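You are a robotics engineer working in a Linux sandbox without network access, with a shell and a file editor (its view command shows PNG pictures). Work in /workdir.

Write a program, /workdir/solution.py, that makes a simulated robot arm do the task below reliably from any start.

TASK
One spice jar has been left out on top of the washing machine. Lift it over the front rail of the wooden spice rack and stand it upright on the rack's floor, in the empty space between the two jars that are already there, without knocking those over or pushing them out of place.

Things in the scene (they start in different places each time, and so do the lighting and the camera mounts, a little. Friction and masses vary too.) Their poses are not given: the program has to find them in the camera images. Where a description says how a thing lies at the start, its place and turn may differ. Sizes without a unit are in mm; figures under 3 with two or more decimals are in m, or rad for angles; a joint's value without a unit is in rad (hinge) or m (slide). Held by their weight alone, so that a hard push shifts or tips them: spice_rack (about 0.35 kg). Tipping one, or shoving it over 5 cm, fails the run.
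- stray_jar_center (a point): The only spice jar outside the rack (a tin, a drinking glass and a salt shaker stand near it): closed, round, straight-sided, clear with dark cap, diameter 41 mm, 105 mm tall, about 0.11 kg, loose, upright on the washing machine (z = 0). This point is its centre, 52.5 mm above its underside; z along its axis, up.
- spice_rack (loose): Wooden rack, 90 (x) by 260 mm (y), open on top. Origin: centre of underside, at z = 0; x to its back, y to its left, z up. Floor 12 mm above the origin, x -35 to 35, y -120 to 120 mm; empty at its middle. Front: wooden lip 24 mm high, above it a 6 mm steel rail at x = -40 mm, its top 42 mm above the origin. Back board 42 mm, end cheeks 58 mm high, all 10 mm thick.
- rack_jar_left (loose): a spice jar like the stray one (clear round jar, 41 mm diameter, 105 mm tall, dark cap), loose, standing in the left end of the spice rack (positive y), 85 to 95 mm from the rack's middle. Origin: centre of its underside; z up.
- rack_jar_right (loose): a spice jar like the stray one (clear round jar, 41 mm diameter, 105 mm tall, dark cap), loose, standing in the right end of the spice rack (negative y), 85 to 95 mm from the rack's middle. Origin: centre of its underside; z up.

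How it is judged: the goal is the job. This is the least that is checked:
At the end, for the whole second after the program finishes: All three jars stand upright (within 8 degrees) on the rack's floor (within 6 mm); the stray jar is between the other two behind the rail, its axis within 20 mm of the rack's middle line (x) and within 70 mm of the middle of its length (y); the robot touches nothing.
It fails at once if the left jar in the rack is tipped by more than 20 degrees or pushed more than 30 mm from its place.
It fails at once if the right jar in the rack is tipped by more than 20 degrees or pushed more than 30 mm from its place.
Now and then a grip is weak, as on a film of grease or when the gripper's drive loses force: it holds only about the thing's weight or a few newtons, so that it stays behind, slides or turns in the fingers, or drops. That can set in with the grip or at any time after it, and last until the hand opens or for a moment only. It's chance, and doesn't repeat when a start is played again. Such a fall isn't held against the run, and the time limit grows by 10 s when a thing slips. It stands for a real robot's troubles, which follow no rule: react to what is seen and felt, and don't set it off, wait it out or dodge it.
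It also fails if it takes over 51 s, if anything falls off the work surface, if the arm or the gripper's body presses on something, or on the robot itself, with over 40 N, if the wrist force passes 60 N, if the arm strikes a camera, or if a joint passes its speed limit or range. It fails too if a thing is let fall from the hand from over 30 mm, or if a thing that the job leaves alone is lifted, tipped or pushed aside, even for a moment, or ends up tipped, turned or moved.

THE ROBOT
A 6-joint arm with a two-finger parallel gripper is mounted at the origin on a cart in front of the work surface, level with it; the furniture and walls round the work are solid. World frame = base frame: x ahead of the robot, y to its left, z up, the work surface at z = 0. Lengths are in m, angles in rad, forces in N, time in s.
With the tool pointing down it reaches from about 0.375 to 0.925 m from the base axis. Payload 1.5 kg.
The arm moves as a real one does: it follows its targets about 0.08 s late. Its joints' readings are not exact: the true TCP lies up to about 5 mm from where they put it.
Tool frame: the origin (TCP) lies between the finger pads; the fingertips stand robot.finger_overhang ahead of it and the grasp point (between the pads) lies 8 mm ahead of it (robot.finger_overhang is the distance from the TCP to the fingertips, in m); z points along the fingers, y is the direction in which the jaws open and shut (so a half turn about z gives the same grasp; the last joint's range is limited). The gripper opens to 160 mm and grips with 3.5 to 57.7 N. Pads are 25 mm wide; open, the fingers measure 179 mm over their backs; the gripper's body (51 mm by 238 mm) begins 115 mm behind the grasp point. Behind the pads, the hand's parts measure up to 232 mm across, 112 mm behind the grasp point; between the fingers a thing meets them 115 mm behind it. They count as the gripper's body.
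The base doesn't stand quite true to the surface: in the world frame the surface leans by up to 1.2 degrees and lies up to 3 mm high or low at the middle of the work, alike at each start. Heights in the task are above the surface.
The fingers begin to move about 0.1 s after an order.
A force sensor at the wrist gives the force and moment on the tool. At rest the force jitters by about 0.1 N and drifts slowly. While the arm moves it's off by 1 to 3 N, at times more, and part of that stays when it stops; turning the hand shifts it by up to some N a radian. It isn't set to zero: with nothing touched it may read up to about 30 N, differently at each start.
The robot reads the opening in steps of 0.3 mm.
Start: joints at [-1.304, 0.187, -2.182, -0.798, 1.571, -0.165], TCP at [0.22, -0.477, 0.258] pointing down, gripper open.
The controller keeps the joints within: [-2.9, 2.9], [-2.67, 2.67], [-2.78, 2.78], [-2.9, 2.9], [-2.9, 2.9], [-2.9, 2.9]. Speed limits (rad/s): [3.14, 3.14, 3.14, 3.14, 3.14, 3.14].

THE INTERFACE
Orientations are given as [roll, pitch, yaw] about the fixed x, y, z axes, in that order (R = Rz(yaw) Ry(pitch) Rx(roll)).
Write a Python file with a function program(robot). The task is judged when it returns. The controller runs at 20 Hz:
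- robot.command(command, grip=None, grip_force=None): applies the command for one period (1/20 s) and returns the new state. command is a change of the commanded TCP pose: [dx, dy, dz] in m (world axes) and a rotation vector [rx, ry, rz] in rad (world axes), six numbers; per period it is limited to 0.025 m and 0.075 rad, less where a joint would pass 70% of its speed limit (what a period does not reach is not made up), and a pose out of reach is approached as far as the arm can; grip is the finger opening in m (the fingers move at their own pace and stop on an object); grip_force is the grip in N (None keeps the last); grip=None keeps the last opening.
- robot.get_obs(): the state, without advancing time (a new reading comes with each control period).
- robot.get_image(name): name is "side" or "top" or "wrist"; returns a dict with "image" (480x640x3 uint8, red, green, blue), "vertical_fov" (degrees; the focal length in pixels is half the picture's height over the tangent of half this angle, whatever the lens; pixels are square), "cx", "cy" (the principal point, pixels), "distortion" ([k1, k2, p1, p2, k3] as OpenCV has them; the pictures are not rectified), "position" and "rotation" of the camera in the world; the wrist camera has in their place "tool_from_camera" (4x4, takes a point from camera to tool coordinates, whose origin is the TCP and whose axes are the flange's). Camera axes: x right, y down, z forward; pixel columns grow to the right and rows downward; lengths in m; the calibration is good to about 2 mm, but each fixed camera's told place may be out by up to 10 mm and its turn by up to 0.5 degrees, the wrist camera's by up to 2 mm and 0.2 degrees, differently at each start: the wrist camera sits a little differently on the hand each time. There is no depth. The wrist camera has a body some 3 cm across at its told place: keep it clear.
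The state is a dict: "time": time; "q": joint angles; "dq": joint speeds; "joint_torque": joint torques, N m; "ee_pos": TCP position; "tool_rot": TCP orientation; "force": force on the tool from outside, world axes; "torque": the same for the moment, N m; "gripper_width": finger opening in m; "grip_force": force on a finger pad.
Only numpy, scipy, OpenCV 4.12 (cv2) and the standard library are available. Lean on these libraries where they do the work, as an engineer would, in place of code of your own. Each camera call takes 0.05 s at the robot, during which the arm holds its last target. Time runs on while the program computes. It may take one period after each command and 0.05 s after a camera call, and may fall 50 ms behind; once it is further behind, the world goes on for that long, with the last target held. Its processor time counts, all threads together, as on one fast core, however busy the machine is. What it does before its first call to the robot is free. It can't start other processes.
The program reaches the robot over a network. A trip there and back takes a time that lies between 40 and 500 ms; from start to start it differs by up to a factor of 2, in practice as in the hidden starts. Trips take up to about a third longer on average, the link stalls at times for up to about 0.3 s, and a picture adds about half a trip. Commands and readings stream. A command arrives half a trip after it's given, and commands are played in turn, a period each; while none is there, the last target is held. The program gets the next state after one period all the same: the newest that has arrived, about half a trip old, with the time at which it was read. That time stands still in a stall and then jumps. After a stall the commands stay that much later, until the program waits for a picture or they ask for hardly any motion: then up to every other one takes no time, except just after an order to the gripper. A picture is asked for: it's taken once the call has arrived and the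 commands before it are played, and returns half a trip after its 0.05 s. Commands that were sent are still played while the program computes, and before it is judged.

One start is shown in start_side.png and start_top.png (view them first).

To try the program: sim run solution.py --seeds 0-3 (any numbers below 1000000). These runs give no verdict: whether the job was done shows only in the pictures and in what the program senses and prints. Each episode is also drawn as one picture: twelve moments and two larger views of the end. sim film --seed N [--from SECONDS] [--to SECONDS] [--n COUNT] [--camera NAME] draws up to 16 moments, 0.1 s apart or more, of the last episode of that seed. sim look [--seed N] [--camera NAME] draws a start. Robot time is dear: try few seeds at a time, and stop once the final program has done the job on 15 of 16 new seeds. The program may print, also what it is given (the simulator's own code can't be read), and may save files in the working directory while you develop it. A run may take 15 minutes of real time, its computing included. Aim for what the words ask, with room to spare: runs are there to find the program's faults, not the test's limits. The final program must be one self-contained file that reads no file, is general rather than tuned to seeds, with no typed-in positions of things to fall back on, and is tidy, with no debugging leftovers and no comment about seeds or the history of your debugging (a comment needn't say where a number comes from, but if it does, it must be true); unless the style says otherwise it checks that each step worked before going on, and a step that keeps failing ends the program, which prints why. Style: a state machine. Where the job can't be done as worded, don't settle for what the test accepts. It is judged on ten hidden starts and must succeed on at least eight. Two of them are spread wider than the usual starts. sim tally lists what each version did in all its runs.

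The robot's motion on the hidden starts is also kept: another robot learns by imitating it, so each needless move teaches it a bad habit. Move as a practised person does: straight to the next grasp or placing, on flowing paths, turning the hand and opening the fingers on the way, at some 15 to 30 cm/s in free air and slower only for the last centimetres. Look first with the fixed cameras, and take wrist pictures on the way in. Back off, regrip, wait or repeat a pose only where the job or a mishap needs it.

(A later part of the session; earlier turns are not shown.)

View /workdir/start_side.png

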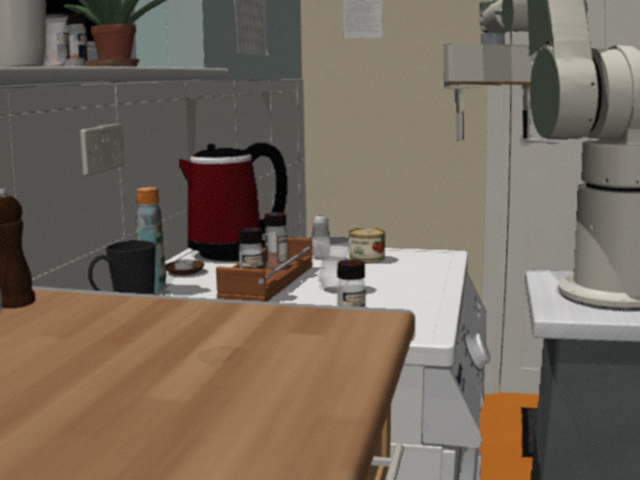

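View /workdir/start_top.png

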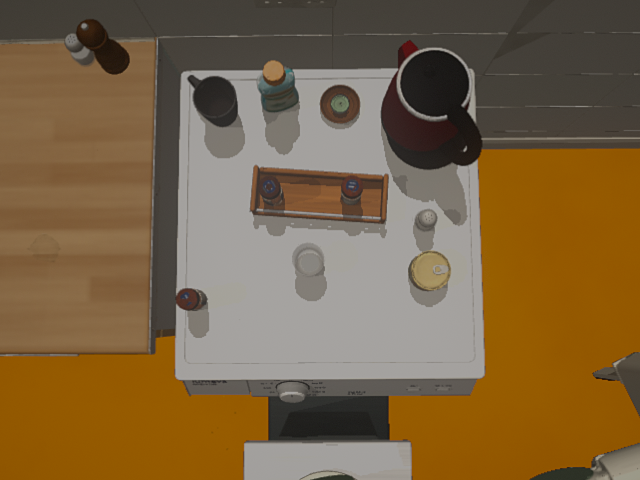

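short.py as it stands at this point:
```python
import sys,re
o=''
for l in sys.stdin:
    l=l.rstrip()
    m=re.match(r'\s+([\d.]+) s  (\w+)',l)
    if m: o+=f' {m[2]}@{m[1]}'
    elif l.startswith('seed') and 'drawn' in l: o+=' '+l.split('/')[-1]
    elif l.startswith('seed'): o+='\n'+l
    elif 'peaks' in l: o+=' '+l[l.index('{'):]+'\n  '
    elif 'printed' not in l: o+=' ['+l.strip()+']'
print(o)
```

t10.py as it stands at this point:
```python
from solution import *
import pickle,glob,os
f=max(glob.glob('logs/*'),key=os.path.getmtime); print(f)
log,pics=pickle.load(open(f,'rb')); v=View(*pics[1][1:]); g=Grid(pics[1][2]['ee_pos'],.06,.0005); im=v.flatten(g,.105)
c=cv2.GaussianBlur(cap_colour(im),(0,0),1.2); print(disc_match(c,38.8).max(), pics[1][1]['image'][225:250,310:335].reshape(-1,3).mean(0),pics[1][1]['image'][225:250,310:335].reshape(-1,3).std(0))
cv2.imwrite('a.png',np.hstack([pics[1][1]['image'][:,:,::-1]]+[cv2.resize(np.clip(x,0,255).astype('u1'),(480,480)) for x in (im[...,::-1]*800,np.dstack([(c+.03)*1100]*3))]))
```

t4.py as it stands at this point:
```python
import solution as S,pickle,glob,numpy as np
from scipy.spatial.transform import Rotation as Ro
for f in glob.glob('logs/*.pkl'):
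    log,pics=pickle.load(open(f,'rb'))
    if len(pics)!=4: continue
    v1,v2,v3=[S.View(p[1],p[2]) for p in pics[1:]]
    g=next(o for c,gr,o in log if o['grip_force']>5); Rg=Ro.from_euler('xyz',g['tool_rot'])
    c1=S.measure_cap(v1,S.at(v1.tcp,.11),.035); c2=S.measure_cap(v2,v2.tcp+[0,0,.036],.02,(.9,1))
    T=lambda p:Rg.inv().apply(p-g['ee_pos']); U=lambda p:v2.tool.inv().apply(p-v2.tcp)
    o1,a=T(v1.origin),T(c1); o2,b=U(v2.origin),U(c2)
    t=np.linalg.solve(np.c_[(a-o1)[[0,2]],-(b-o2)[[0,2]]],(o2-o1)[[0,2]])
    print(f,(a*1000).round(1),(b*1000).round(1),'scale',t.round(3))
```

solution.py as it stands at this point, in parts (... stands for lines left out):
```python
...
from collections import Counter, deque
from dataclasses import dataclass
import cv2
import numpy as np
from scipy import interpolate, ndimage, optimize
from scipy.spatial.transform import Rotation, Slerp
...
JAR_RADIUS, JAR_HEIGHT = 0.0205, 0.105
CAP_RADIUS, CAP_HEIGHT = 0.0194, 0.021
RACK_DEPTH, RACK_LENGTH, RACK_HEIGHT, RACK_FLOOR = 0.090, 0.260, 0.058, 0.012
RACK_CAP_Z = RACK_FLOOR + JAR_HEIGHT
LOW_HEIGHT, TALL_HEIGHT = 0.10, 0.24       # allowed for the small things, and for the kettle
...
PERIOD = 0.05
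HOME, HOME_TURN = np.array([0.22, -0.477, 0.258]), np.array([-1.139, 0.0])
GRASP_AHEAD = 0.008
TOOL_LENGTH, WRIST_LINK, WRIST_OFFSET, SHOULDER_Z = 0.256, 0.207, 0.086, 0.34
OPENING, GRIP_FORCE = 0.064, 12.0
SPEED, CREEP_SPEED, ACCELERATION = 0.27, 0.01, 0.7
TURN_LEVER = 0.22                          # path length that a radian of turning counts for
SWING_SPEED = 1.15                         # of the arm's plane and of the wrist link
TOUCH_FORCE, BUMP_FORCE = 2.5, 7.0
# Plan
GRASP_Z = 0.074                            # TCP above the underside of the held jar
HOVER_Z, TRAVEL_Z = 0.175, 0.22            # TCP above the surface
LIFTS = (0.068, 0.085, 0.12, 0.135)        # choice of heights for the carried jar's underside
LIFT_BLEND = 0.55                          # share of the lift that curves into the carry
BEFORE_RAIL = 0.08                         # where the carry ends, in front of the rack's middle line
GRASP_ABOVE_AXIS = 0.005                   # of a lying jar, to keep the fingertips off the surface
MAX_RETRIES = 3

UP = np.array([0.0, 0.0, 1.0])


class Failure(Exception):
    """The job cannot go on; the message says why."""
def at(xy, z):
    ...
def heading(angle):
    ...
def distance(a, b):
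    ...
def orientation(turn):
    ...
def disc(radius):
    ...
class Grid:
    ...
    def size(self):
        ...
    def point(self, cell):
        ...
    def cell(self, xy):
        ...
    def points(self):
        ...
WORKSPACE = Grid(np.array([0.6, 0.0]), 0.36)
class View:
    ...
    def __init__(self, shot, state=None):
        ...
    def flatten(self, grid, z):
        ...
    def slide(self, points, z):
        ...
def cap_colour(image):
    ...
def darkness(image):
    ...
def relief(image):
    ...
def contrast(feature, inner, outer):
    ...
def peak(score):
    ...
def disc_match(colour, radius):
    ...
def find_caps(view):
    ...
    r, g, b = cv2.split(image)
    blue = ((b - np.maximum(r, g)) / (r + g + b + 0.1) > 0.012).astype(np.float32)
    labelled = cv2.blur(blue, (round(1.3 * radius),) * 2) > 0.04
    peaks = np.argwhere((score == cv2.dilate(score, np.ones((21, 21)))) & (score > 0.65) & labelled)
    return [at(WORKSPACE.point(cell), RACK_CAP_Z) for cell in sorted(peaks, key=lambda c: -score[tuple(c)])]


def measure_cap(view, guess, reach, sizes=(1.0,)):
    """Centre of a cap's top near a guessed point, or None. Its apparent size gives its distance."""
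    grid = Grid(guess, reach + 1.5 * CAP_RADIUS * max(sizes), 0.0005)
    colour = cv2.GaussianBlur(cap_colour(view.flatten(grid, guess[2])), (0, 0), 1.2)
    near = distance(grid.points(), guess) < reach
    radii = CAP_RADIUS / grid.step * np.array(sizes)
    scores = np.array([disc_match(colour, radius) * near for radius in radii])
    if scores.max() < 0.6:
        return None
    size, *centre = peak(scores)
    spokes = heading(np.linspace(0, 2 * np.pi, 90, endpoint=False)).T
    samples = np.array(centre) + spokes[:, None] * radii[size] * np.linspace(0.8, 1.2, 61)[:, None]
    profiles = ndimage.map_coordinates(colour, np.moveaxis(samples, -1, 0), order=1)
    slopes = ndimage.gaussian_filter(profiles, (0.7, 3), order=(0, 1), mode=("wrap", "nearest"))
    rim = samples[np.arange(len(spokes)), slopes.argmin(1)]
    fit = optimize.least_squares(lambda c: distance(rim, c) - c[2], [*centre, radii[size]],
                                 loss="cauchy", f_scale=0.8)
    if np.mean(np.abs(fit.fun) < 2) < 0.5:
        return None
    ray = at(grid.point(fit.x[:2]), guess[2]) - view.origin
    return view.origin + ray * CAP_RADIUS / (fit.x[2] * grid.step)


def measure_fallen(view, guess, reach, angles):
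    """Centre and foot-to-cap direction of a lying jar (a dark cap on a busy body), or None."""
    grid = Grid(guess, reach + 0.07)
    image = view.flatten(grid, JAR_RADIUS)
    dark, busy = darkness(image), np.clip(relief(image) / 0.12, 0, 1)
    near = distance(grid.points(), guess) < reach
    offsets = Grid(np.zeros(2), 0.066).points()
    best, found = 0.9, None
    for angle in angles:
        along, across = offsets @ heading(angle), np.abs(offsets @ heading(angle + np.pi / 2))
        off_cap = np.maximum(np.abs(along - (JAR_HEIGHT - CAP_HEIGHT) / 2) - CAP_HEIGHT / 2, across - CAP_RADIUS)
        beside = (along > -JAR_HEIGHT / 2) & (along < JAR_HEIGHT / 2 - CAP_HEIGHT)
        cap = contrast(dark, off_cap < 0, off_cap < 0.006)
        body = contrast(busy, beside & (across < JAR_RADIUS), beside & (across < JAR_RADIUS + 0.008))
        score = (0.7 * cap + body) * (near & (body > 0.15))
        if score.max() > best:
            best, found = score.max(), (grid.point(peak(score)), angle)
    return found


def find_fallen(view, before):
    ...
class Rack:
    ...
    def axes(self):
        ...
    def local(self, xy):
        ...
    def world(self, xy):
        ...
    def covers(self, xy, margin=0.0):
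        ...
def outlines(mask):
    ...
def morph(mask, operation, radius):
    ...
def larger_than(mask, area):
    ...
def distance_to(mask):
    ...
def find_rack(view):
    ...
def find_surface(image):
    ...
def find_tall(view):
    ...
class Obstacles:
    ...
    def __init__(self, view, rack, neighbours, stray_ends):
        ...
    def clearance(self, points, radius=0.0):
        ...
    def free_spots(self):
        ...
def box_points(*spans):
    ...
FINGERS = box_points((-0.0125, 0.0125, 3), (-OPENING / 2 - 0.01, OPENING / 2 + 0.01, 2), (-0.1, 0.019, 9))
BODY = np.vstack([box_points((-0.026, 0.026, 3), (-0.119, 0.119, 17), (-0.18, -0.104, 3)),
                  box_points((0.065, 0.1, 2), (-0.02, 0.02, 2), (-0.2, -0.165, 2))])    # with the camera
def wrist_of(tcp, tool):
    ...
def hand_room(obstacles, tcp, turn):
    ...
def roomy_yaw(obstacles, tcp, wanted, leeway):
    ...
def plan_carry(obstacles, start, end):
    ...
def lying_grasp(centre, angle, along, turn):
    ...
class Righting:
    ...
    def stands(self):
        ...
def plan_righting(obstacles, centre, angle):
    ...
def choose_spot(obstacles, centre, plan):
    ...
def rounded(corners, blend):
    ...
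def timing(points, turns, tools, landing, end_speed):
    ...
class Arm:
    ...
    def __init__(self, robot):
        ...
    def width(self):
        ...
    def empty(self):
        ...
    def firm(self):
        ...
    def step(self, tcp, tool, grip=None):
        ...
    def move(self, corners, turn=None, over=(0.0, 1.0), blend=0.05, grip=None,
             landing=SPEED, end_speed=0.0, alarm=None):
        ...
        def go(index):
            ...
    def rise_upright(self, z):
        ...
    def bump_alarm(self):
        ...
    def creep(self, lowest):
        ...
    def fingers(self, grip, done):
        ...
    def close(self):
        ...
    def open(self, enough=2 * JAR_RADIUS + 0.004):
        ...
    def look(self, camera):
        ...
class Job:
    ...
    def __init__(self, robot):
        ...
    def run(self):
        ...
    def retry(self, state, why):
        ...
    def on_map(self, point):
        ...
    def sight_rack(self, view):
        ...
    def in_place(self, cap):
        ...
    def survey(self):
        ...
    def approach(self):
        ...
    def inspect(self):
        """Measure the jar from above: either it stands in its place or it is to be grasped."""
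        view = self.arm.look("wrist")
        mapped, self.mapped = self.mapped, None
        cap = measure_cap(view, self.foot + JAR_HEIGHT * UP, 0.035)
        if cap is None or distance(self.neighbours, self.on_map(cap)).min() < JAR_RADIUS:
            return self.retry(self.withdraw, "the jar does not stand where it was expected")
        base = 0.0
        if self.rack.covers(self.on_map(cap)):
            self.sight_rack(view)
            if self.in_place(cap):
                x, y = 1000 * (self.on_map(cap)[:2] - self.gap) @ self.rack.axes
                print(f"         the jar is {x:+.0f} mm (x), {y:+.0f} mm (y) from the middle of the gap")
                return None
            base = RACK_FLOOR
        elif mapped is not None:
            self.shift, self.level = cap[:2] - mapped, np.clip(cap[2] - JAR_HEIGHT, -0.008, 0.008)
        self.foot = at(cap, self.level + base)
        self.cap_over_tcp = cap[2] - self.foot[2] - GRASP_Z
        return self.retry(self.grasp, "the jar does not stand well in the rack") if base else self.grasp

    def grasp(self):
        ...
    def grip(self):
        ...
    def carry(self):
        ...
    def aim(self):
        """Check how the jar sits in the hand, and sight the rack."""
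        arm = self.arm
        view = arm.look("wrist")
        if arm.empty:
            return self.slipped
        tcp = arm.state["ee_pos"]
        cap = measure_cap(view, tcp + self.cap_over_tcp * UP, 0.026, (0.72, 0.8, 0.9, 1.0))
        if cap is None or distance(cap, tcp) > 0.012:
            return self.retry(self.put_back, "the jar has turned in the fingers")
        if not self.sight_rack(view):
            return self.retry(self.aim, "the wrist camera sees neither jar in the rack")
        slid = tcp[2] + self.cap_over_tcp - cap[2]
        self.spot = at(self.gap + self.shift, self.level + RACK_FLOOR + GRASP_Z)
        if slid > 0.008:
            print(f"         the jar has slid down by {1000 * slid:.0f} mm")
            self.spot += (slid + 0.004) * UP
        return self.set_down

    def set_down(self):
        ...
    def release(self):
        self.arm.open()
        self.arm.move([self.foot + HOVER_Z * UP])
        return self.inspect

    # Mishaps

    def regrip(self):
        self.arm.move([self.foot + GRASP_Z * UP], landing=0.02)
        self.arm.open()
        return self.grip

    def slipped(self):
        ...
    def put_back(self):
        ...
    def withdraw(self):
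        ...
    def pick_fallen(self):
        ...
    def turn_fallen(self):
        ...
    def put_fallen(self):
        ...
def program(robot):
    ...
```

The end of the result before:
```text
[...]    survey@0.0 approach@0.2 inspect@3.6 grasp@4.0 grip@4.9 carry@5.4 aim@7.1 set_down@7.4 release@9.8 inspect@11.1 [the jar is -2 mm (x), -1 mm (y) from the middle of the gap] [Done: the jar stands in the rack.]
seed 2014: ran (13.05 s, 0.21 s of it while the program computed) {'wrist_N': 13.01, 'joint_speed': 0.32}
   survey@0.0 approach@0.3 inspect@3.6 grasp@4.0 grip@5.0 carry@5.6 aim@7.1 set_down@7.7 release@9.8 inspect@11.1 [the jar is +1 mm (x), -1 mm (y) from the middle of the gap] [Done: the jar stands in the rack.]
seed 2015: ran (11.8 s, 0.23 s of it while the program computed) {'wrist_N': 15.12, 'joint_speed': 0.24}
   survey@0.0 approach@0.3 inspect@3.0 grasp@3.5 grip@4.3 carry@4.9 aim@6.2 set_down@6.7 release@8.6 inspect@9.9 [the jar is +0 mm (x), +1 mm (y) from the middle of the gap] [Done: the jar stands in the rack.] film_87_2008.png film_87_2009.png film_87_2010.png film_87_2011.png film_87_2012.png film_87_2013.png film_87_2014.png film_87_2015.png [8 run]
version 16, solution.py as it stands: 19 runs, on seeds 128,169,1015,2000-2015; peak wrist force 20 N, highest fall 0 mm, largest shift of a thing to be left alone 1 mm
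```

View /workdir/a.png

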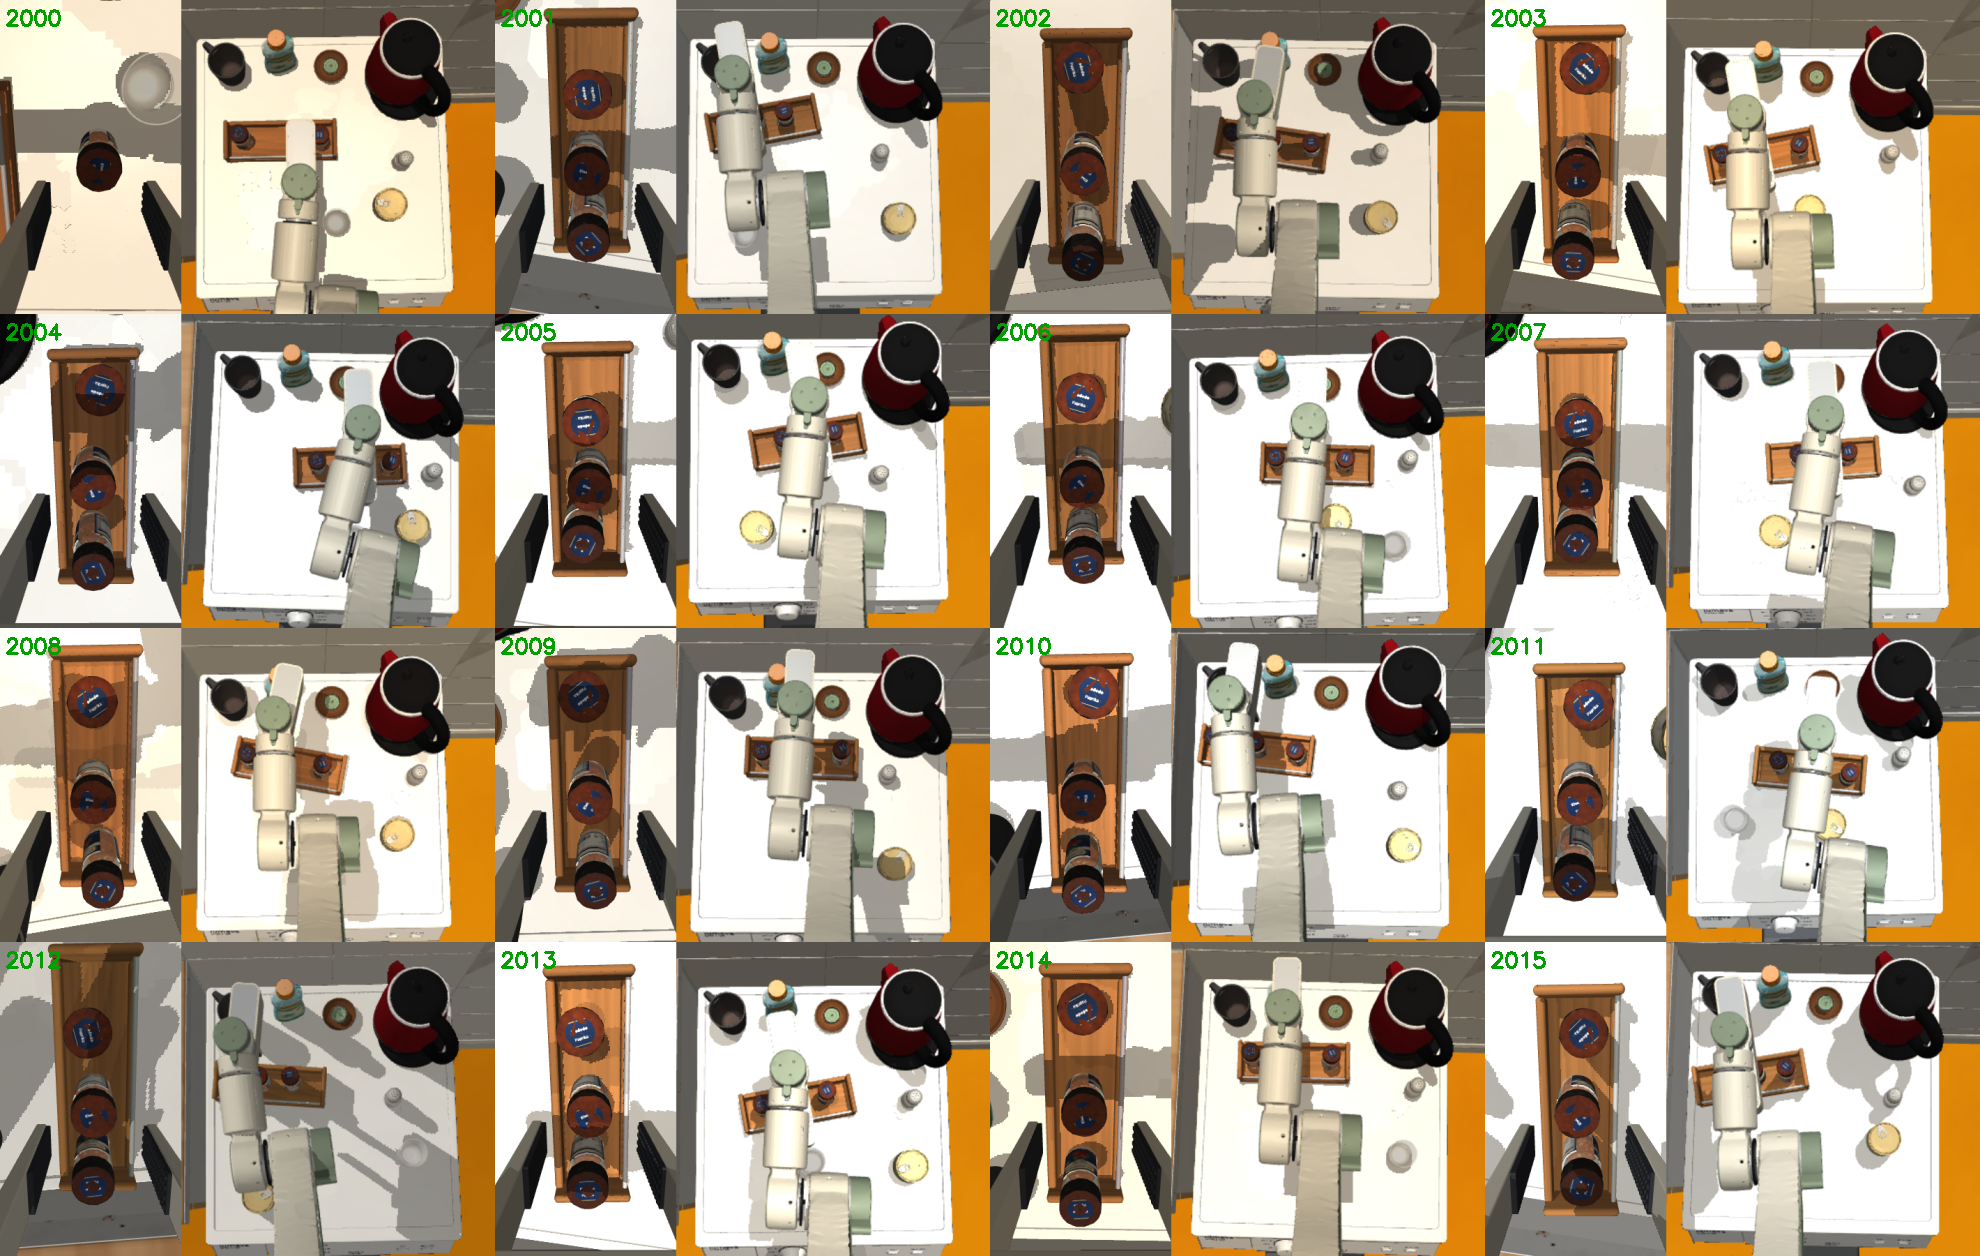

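```bash
cd /workdir; (cat solution.py tail.py; echo "MAX_RETRIES=0") > dev.py; sim run dev.py --seeds 2000 | python3 short.py; sed -i 's/\*800/*400/' t10.py; python3 t10.py
```

View /workdir/a.png

```text

seed 2000: ran (4.86 s, 0.22 s of it while the program computed) {'wrist_N': 1.45, 'joint_speed': 0.29}
   survey@0.0 approach@0.2 inspect@3.1 [Stopped: the jar does not stand where it was expected.] [LOG 39687] film_88_2000.png [1 run]
logs/39687.pkl
0.55394053 [84.1632 81.4448 76.7872] [7.5118417  6.43221214 5.72023742]
```

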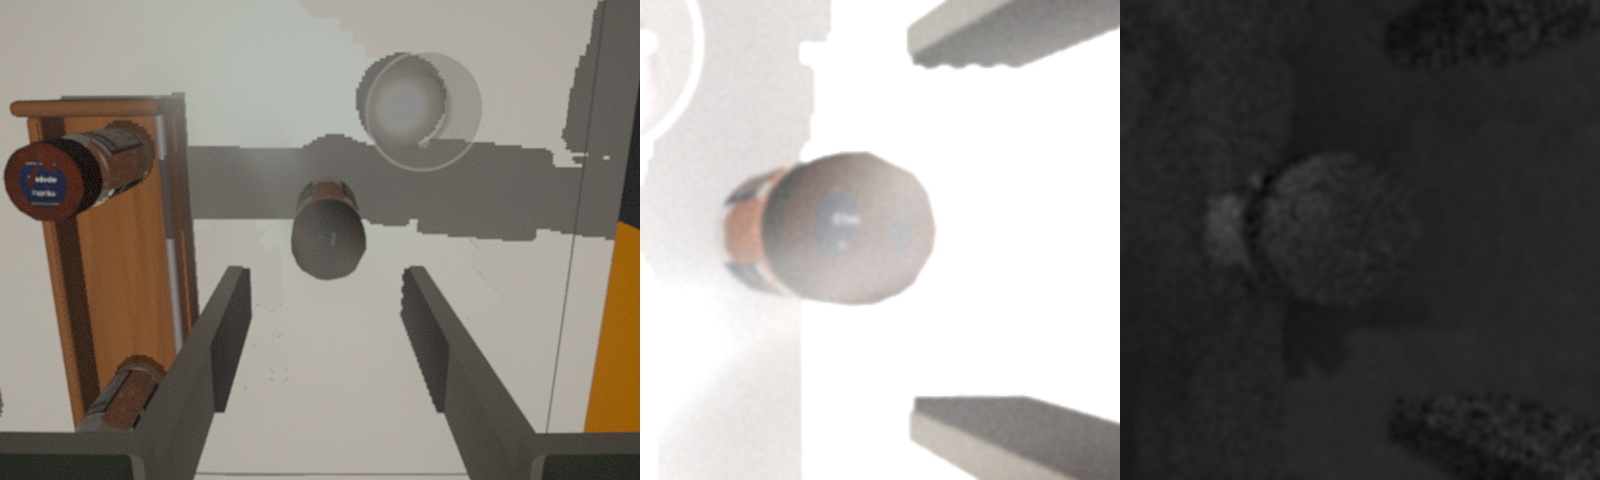

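```bash
cd /workdir; python3 - <<'E'
s=open('solution.py').read()
def rep(a,b):
    global s
    assert s.count(a)==1,(s.count(a),a); s=s.replace(a,b)
a=s.index("def measure_cap"); b=s.index("def measure_fallen")
s=s[:a]+'''def fit_rim(feature, centre, radius, angles):
    """Circle through the feature's steepest outward fall on each spoke, and the share of spokes on it."""
    samples = centre + heading(angles).T[:, None] * radius * np.linspace(0.8, 1.2, 61)[:, None]
    profiles = ndimage.map_coordinates(feature, np.moveaxis(samples, -1, 0), order=1)
    slopes = ndimage.gaussian_filter(profiles, (0.7, 3), order=(0, 1), mode="nearest")
    rim = samples[np.arange(len(angles)), slopes.argmin(1)]
    fit = optimize.least_squares(lambda c: distance(rim, c) - c[2], [*centre, radius], loss="cauchy", f_scale=0.8)
    return fit.x, np.mean(np.abs(fit.fun) < 2)


def rim_by_colour(image, near, radii):
    colour = cv2.GaussianBlur(cap_colour(image), (0, 0), 1.2)
    scores = np.array([disc_match(colour, radius) * near for radius in radii])
    if scores.max() < 0.65:
        return None
    size, *centre = peak(scores)
    circle, share = fit_rim(colour, np.array(centre), radii[size], np.linspace(0, 2 * np.pi, 90, endpoint=False))
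    return circle if share > 0.5 else None


def rim_by_outline(image, near, radii, away):
    """For a cap whose colour is lost in glare: the far half of its rim, where the jar's side is hidden."""
    dark = cv2.GaussianBlur(darkness(image), (0, 0), 1.2)
    offsets = np.moveaxis(np.mgrid[-50:51, -50:51], 0, -1)
    out = np.linalg.norm(offsets, axis=-1)
    scores = []
    for radius in radii:
        arcs = [(offsets @ heading(away + turn) > out * np.cos(0.35)) & (np.abs(out - radius) < 6)
                for turn in np.linspace(-1.3, 1.3, 5)]
        scores.append(near * np.min([contrast(dark, arc & (out < radius), arc) for arc in arcs], axis=0))
    if np.max(scores) < 0.08:
        return None
    size, *centre = peak(np.array(scores))
    circle, share = fit_rim(dark, np.array(centre), radii[size], away + np.linspace(-1.7, 1.7, 60))
    return circle if share > 0.85 and abs(circle[2] / radii[size] - 1) < 0.07 else None


def measure_cap(view, guess, reach, sizes=(1.0,)):
    """Centre of a cap's top near a guessed point, or None. Its apparent size gives its distance."""
    grid = Grid(guess, reach + 1.5 * CAP_RADIUS * max(sizes), 0.0005)
    image = view.flatten(grid, guess[2])
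    near = distance(grid.points(), guess) < reach
    radii = CAP_RADIUS / grid.step * np.array(sizes)
    circle = rim_by_colour(image, near, radii)
    if circle is None:
        sight = guess - view.origin
        circle = rim_by_outline(image, near, radii, np.arctan2(sight[1], sight[0]))
    if circle is None:
        return None
    ray = at(grid.point(circle[:2]), guess[2]) - view.origin
    return view.origin + ray * CAP_RADIUS / (circle[2] * grid.step)


'''+s[b:]
rep('''        mapped, self.mapped = self.mapped, None
        cap = measure_cap(view, self.foot + JAR_HEIGHT * UP, 0.035)
''','''        cap = measure_cap(view, self.foot + JAR_HEIGHT * UP, 0.035)
        if cap is None and distance(self.arm.tcp, self.foot) < STEP_ASIDE / 2:
            return self.retry(self.look_aside, "the jar's cap cannot be made out")
        mapped, self.mapped = self.mapped, None
''')
rep('''    def regrip(self):''','''    def look_aside(self):
        """Move the camera over the jar, which takes the cap out of a spot of glare."""
        self.arm.move([self.arm.tcp - STEP_ASIDE * at(heading(self.arm.turn[0]), 0)])
        return self.inspect

    def regrip(self):''')
rep("MAX_RETRIES = 3","STEP_ASIDE = 0.055                         # for a second look at a cap\nMAX_RETRIES = 3")
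rep('''        if cap is None or distance(cap, tcp) > 0.012:
            return self.retry(self.put_back, "the jar has turned in the fingers")
        if not self.sight_rack(view):
            return self.retry(self.aim, "the wrist camera sees neither jar in the rack")
''','''        if cap is None:
            print("         the held cap cannot be made out; the fingers still feel the jar")
            cap = tcp + self.cap_over_tcp * UP
        if distance(cap, tcp) > 0.012:
            return self.retry(self.put_back, "the jar has turned in the fingers")
        if not self.sight_rack(view):
            return self.retry(self.look_higher, "the wrist camera makes out neither jar in the rack")
''')
rep('''    def regrip(self):''','''    def look_higher(self):
        self.arm.move([self.arm.tcp + STEP_ASIDE * UP])
        return self.aim

    def regrip(self):''')
open('solution.py','w').write(s)
E
cat > t12.py <<'E'
import solution as S
from solution import *
import pickle,glob,time
rc=S.rim_by_colour; R={}
for f in sorted(glob.glob('logs/*.pkl')):
    log,pics=pickle.load(open(f,'rb'))
    for n,s,o in pics:
        if n!='wrist': continue
        v=View(s,o); t=o['ee_pos']; tool=Rotation.from_euler('xyz',o['tool_rot'])
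        if abs(o['gripper_width']-.0406)<.001: G=[('held',t+.031*UP,.026,(.72,.8,.9,1)),('nb',at(t+tool.apply([.065,-.08,0]),.117),.03,(1,))]
        else: G=[('end' if t[2]>.184 else 'hover',at(t,.117 if t[2]>.184 else .105),.035,(1,))]
        for k,*a in G:
            ro=S.rim_by_outline; S.rim_by_outline=lambda *a:None; c=measure_cap(v,*a); S.rim_by_outline=ro
            S.rim_by_colour=lambda *a:None; t0=time.process_time(); d=measure_cap(v,*a); t0=time.process_time()-t0; S.rim_by_colour=rc
            if c is None: print('colour none',k,f[5:10],round(o['time']),d)
            else: R.setdefault(k,[]).append([np.nan]*3 if d is None else [distance(c,d)*1000,(d-c)[2]*1000,t0])
for k,E in R.items():
    E=np.array(E); print(k,len(E),'miss',np.isnan(E[:,0]).sum(),np.nanmean(E,0).round(2),np.nanmax(abs(E),0).round(2))
E
python3 t12.py
```

```text
colour none nb 01954 7 None
colour none hover 07679 6 None
colour none hover 07679 13 None
colour none hover 07679 25 None
colour none nb 12477 7 None
colour none nb 16061 7 None
colour none end 20995 7 None
colour none hover 34673 9 None
colour none hover 39687 3 [0.48651008 0.03792056 0.10670017]
colour none end 49480 8 None
colour none end 49480 12 None
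colour none end 53636 7 None
colour none end 57397 8 None
colour none end 60222 9 None
colour none end 60222 17 None
colour none end 60222 28 None
colour none end 61722 7 None
colour none end 70723 7 None
colour none end 75540 8 None
colour none nb 83726 7 None
colour none hover 86515 6 None
colour none hover 86515 9 None
colour none hover 93142 8 None
hover 37 miss 1 [0.68 3.19 0.02] [1.62 5.96 0.02]
held 21 miss 20 [ 6.05 -7.82  0.06] [6.05 7.82 0.06]
nb 17 miss 4 [1.48 2.21 0.02] [4.02 9.16 0.02]
end 18 miss 10 [1.35 3.64 0.02] [3.03 8.58 0.02]
```

```bash
cd /workdir; python3 - <<'E'
s=open('solution.py').read()
def rep(a,b):
    global s
    assert s.count(a)==1,(s.count(a),a); s=s.replace(a,b)
rep("reach, sizes=(1.0,)):","reach, sizes=(1.0,), allow_outline=False):")
rep("    if circle is None:\n        sight","    if circle is None and allow_outline:\n        sight")
rep("* UP, 0.035)","* UP, 0.035, allow_outline=True)")
rep("    return circle if share > 0.85","    circle[2] *= 0.987      # the outline shows a little wider than the red top\n    return circle if share > 0.85")
open('solution.py','w').write(s)
E
awk 'length>120' solution.py
cat > la.py <<'E'

_m=measure_cap; _n=[0]
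def measure_cap(*a,**k):
    _n[0]+=1
    return None if _n[0] in (1,3,4,5) else _m(*a,**k)
E
cat solution.py la.py > dev.py; sim run dev.py --seeds 29 | python3 short.py;  sim run solution.py --seeds 2000 | python3 short.py; sim run solution.py --seeds 3000-3007 | python3 short.py | cut -c1-520
```

```text

seed 29: ran (16.92 s, 0.22 s of it while the program computed) {'wrist_N': 13.88, 'joint_speed': 0.31}
   survey@0.0 approach@0.2 inspect@3.8 [the jar's cap cannot be made out] look_aside@4.1 inspect@4.7 grasp@5.1 grip@6.1 carry@6.6 [the grip weakened as the lift began] regrip@6.9 grip@7.8 carry@8.3 aim@10.2 [the held cap cannot be made out; the fingers still feel the jar] [the wrist camera makes out neither jar in the rack] look_higher@10.7 aim@11.3 set_down@11.6 release@14.0 inspect@15.2 [the jar is -3 mm (x), +0 mm (y) from the middle of the gap] [Done: the jar stands in the rack.] film_89_29.png [1 run]

seed 2000: ran (11.14 s, 0.21 s of it while the program computed) {'wrist_N': 11.7, 'joint_speed': 0.29}
   survey@0.0 approach@0.2 inspect@3.1 grasp@3.5 grip@4.4 carry@4.9 aim@5.9 set_down@6.2 release@8.1 inspect@9.3 [the jar is +2 mm (x), -1 mm (y) from the middle of the gap] [Done: the jar stands in the rack.] film_90_2000.png [1 run]

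seed 3000: ran (12.39 s, 0.23 s of it while the program computed) {'wrist_N': 13.21, 'joint_speed': 0.29}
   survey@0.0 approach@0.2 inspect@3.5 grasp@4.0 grip@4.9 carry@5.4 aim@7.0 set_down@7.3 release@9.5 inspect@10.7 [the jar is -2 mm (x), -1 mm (y) from the middle of the gap] [Done: the jar stands in the rack.]
seed 3001: ran (12.04 s, 0.24 s of it while the program computed) {'wrist_N': 13.99, 'joint_speed': 0.36}
   survey@0.0 approach@0.3 inspect@2.1 grasp@2.6 grip@3.5 carry@4.0 aim@6.0 set_down@6.5 release@8.8 inspect@10.1 [the jar is -0 mm (x), +2 mm (y) from the middle of the gap] [Done: the jar stands in the rack.]
seed 3002: ran (11.44 s, 0.23 s of it while the program computed) {'wrist_N': 24.5, 'joint_speed': 0.34}
   survey@0.0 approach@0.1 inspect@2.6 grasp@3.0 grip@3.9 carry@4.4 aim@6.0 set_down@6.4 release@8.2 inspect@9.5 [the jar is -3 mm (x), +3 mm (y) from the middle of the gap] [Done: the jar stands in the rack.]
seed 3003: ran (11.02 s, 0.23 s of it while the program computed) {'wrist_N': 12.07, 'joint_speed': 0.31}
   survey@0.0 approach@0.2 inspect@3.3 grasp@3.6 grip@4.5 carry@5.0 aim@5.9 set_down@6.3 release@8.1 inspect@9.3 [the jar is +1 mm (x), +0 mm (y) from the middle of the gap] [Done: the jar stands in the rack.]
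seed 3004: ran (12.1 s, 0.22 s of it while the program computed) {'wrist_N': 15.61, 'joint_speed': 0.27}
   survey@0.0 approach@0.3 inspect@3.4 grasp@4.0 grip@4.8 carry@5.4 aim@6.3 set_down@6.8 release@9.0 inspect@10.2 [the jar is -1 mm (x), +2 mm (y) from the middle of the gap] [Done: the jar stands in the rack.]
seed 3005: ran (11.08 s, 0.23 s of it while the program computed) {'wrist_N': 23.69, 'joint_speed': 0.33}
   survey@0.0 approach@0.2 inspect@2.7 grasp@3.1 grip@4.0 carry@4.5 aim@6.1 set_down@6.4 release@8.1 inspect@9.3 [the jar is +4 mm (x), -0 mm (y) from the middle of the gap] [Done: the jar stands in the rack.]
seed 3006: ran (12.59 s, 0.23 s of it while the program computed) {'wrist_N': 15.9, 'joint_speed': 0.29}
   survey@0.0 approach@0.3 inspect@3.6 grasp@4.2 grip@5.1 carry@5.7 aim@6.9 set_down@7.4 release@9.4 inspect@10.7 [the jar is +0 mm (x), -1 mm (y) from the middle of the gap] [Done: the jar stands in the rack.]
seed 3007: ran (11.74 s, 0.23 s of it while the program computed) {'wrist_N': 19.26, 'joint_speed': 0.27}
   survey@0.0 approach@0.3 inspect@3.4 grasp@3.9 grip@4.8 carry@5.3 aim@6.1 set_down@6.5 release@8.5 inspect@9.8 [the jar is -1 mm (x), +0 mm (y) from the middle of the gap] [Done: the jar stands in the rack.] film_98_3000.png film_98_3001.png film_98_3002.png film_98_3003.png film_98_3004.png film_98_3005.png film_98_3006.png film_98_3007.png [8 run]
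```

```bash
cd /workdir; sim run solution.py --seeds 3008-3015 | python3 short.py | cut -c1-620; sim tally | tail -2; python3 - <<'E'
import cv2,glob,numpy as np
ims=[]
for s in range(3000,3016):
    im=cv2.imread(sorted(glob.glob(f'pics/film_*_{s}.png'))[-1])[675:]
    im=np.hstack([im[:,170:430],cv2.resize(im[40:370,750:1080],(450,450))])
    im=cv2.resize(im,(495,314),interpolation=cv2.INTER_AREA); cv2.putText(im,str(s),(5,25),0,.7,(0,160,0),2); ims.append(im)
cv2.imwrite('a.png',np.vstack([np.hstack(ims[i:i+4]) for i in (0,4,8,12)]))
E
grep -n -i -E "dbg|seed|open\(|pickle" solution.py; wc -l solution.py; sed -n 1,52p solution.py
```

View /workdir/a.png

```text

seed 3008: ran (12.05 s, 0.24 s of it while the program computed) {'wrist_N': 16.11, 'joint_speed': 0.25}
   survey@0.0 approach@0.3 inspect@3.7 grasp@4.1 grip@5.0 carry@5.5 aim@6.5 set_down@6.9 release@8.9 inspect@10.2 [the jar is -1 mm (x), -1 mm (y) from the middle of the gap] [Done: the jar stands in the rack.]
seed 3009: ran (11.36 s, 0.23 s of it while the program computed) {'wrist_N': 10.62, 'joint_speed': 0.35}
   survey@0.0 approach@0.2 inspect@2.1 grasp@2.5 grip@3.4 carry@3.8 aim@6.0 set_down@6.3 release@8.5 inspect@9.7 [the jar is +1 mm (x), +2 mm (y) from the middle of the gap] [Done: the jar stands in the rack.]
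seed 3010: ran (11.82 s, 0.23 s of it while the program computed) {'wrist_N': 15.62, 'joint_speed': 0.31}
   survey@0.0 approach@0.2 inspect@3.4 grasp@3.9 grip@4.8 carry@5.3 aim@6.4 set_down@6.8 release@8.8 inspect@10.0 [the jar is +0 mm (x), -2 mm (y) from the middle of the gap] [Done: the jar stands in the rack.]
seed 3011: ran (12.15 s, 0.24 s of it while the program computed) {'wrist_N': 14.14, 'joint_speed': 0.3}
   survey@0.0 approach@0.2 inspect@3.5 grasp@3.9 grip@4.8 carry@5.3 aim@6.7 set_down@7.1 release@9.1 inspect@10.3 [the jar is +1 mm (x), -3 mm (y) from the middle of the gap] [Done: the jar stands in the rack.]
seed 3012: ran (12.82 s, 0.22 s of it while the program computed) {'wrist_N': 10.47, 'joint_speed': 0.4}
   survey@0.0 approach@0.2 inspect@3.4 grasp@3.7 grip@4.6 carry@5.1 aim@7.5 set_down@7.8 release@9.9 inspect@11.1 [the jar is +0 mm (x), -1 mm (y) from the middle of the gap] [Done: the jar stands in the rack.]
seed 3013: ran (10.72 s, 0.19 s of it while the program computed) {'wrist_N': 13.79, 'joint_speed': 0.31}
   survey@0.0 approach@0.2 inspect@3.1 grasp@3.4 grip@4.3 carry@4.8 aim@5.6 set_down@6.0 release@7.8 inspect@9.0 [the jar is +1 mm (x), -1 mm (y) from the middle of the gap] [Done: the jar stands in the rack.]
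seed 3014: ran (13.05 s, 0.23 s of it while the program computed) {'wrist_N': 15.98, 'joint_speed': 0.38}
   survey@0.0 approach@0.3 inspect@3.0 grasp@3.5 grip@4.4 carry@5.0 aim@7.1 set_down@7.6 release@9.8 inspect@11.1 [the jar is -0 mm (x), +0 mm (y) from the middle of the gap] [Done: the jar stands in the rack.]
seed 3015: ran (11.34 s, 0.22 s of it while the program computed) {'wrist_N': 11.92, 'joint_speed': 0.3}
   survey@0.0 approach@0.3 inspect@3.3 grasp@3.6 grip@4.6 carry@5.1 aim@6.1 set_down@6.5 release@8.3 inspect@9.6 [the jar is +0 mm (x), -0 mm (y) from the middle of the gap] [Done: the jar stands in the rack.] film_106_3008.png film_106_3009.png film_106_3010.png film_106_3011.png film_106_3012.png film_106_3013.png film_106_3014.png film_106_3015.png [8 run]
version 18, dev.py: 1 runs, on seeds 29; peak wrist force 14 N, highest fall 0 mm, largest shift of a thing to be left alone 0 mm
version 19, solution.py as it stands: 17 runs, on seeds 2000,3000-3015; peak wrist force 24 N, highest fall 0 mm, largest shift of a thing to be left alone 0 mm
622:    def open(self, enough=2 * JAR_RADIUS + 0.004):
760:        arm.open(enough=OPENING - 0.004)
770:        self.arm.open()
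831:        self.arm.open()
848:        self.arm.open()
891:        arm.open()
915:            arm.open()
930 solution.py
"""Stand the stray spice jar in the gap of the spice rack.

The top camera maps the scene. The wrist camera corrects that map above the jar and before the
rail, where it also shows how the jar sits in the hand. The wrist force tells when the jar is down.

    survey > approach > inspect > grasp > grip > carry > aim > set_down > release > inspect

A jar that slips is looked for and taken again; one that has fallen over is stood up first.
Lengths are in m, angles in rad, forces in N.
"""
from collections import Counter, deque
from dataclasses import dataclass

import cv2
import numpy as np
from scipy import interpolate, ndimage, optimize
from scipy.spatial.transform import Rotation, Slerp

cv2.setNumThreads(1)

# Things
JAR_RADIUS, JAR_HEIGHT = 0.0205, 0.105
CAP_RADIUS, CAP_HEIGHT = 0.0194, 0.021
RACK_DEPTH, RACK_LENGTH, RACK_HEIGHT, RACK_FLOOR = 0.090, 0.260, 0.058, 0.012
RACK_CAP_Z = RACK_FLOOR + JAR_HEIGHT
LOW_HEIGHT, TALL_HEIGHT = 0.10, 0.24       # allowed for the small things, and for the kettle

# Robot
PERIOD = 0.05
HOME, HOME_TURN = np.array([0.22, -0.477, 0.258]), np.array([-1.139, 0.0])
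GRASP_AHEAD = 0.008
TOOL_LENGTH, WRIST_LINK, WRIST_OFFSET, SHOULDER_Z = 0.256, 0.207, 0.086, 0.34
OPENING, GRIP_FORCE = 0.064, 12.0
SPEED, CREEP_SPEED, ACCELERATION = 0.27, 0.01, 0.7
TURN_LEVER = 0.22                          # path length that a radian of turning counts for
SWING_SPEED = 1.15                         # of the arm's plane and of the wrist link
TOUCH_FORCE, BUMP_FORCE = 2.5, 7.0

# Plan
GRASP_Z = 0.074                            # TCP above the underside of the held jar
HOVER_Z, TRAVEL_Z = 0.175, 0.22            # TCP above the surface
LIFTS = (0.068, 0.085, 0.12, 0.135)        # choice of heights for the carried jar's underside
LIFT_BLEND = 0.55                          # share of the lift that curves into the carry
BEFORE_RAIL = 0.08                         # where the carry ends, in front of the rack's middle line
GRASP_ABOVE_AXIS = 0.005                   # of a lying jar, to keep the fingertips off the surface
STEP_ASIDE = 0.055                         # for a second look at a cap
MAX_RETRIES = 3

UP = np.array([0.0, 0.0, 1.0])


class Failure(Exception):
```

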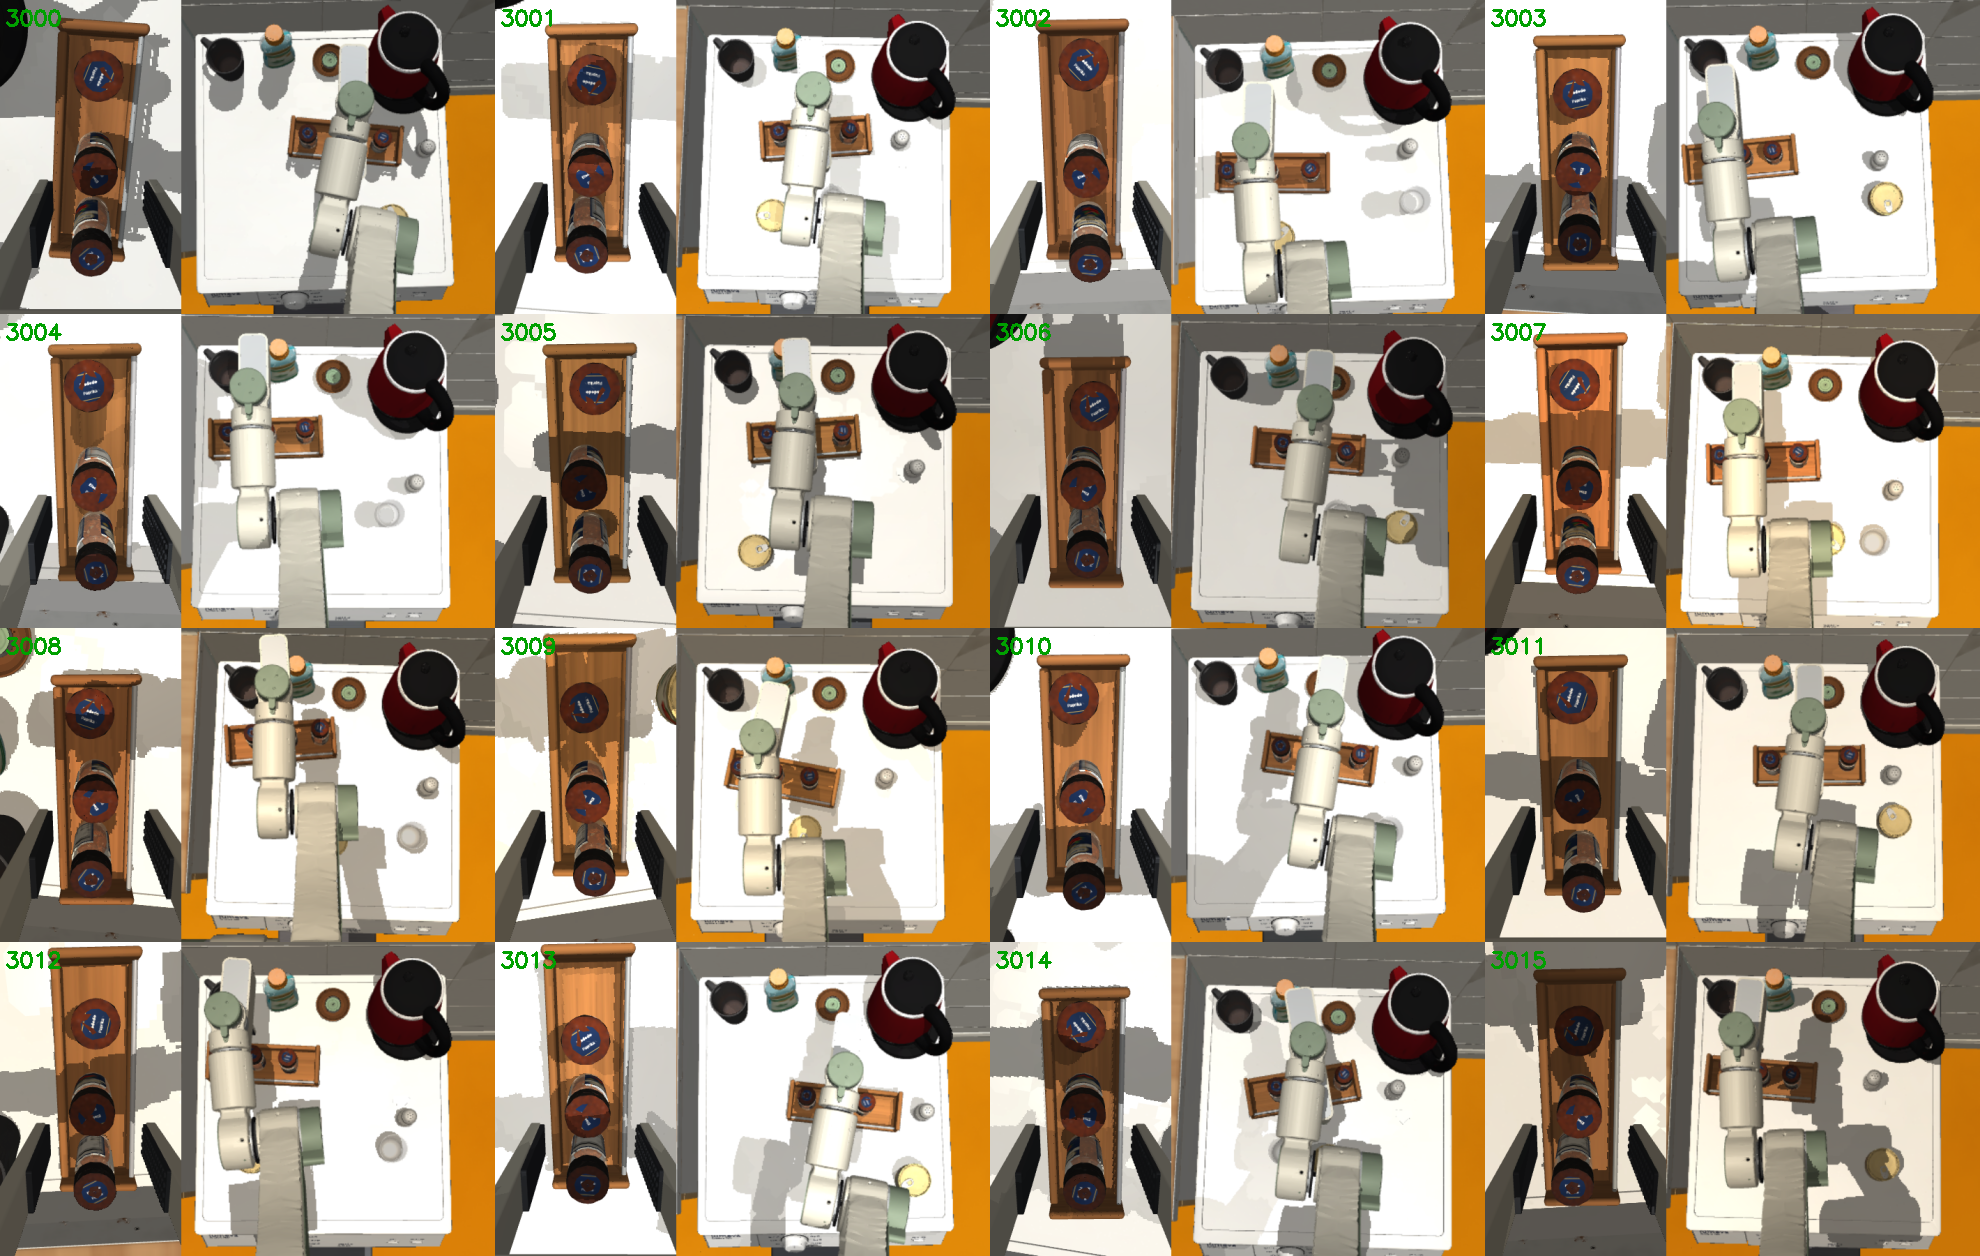

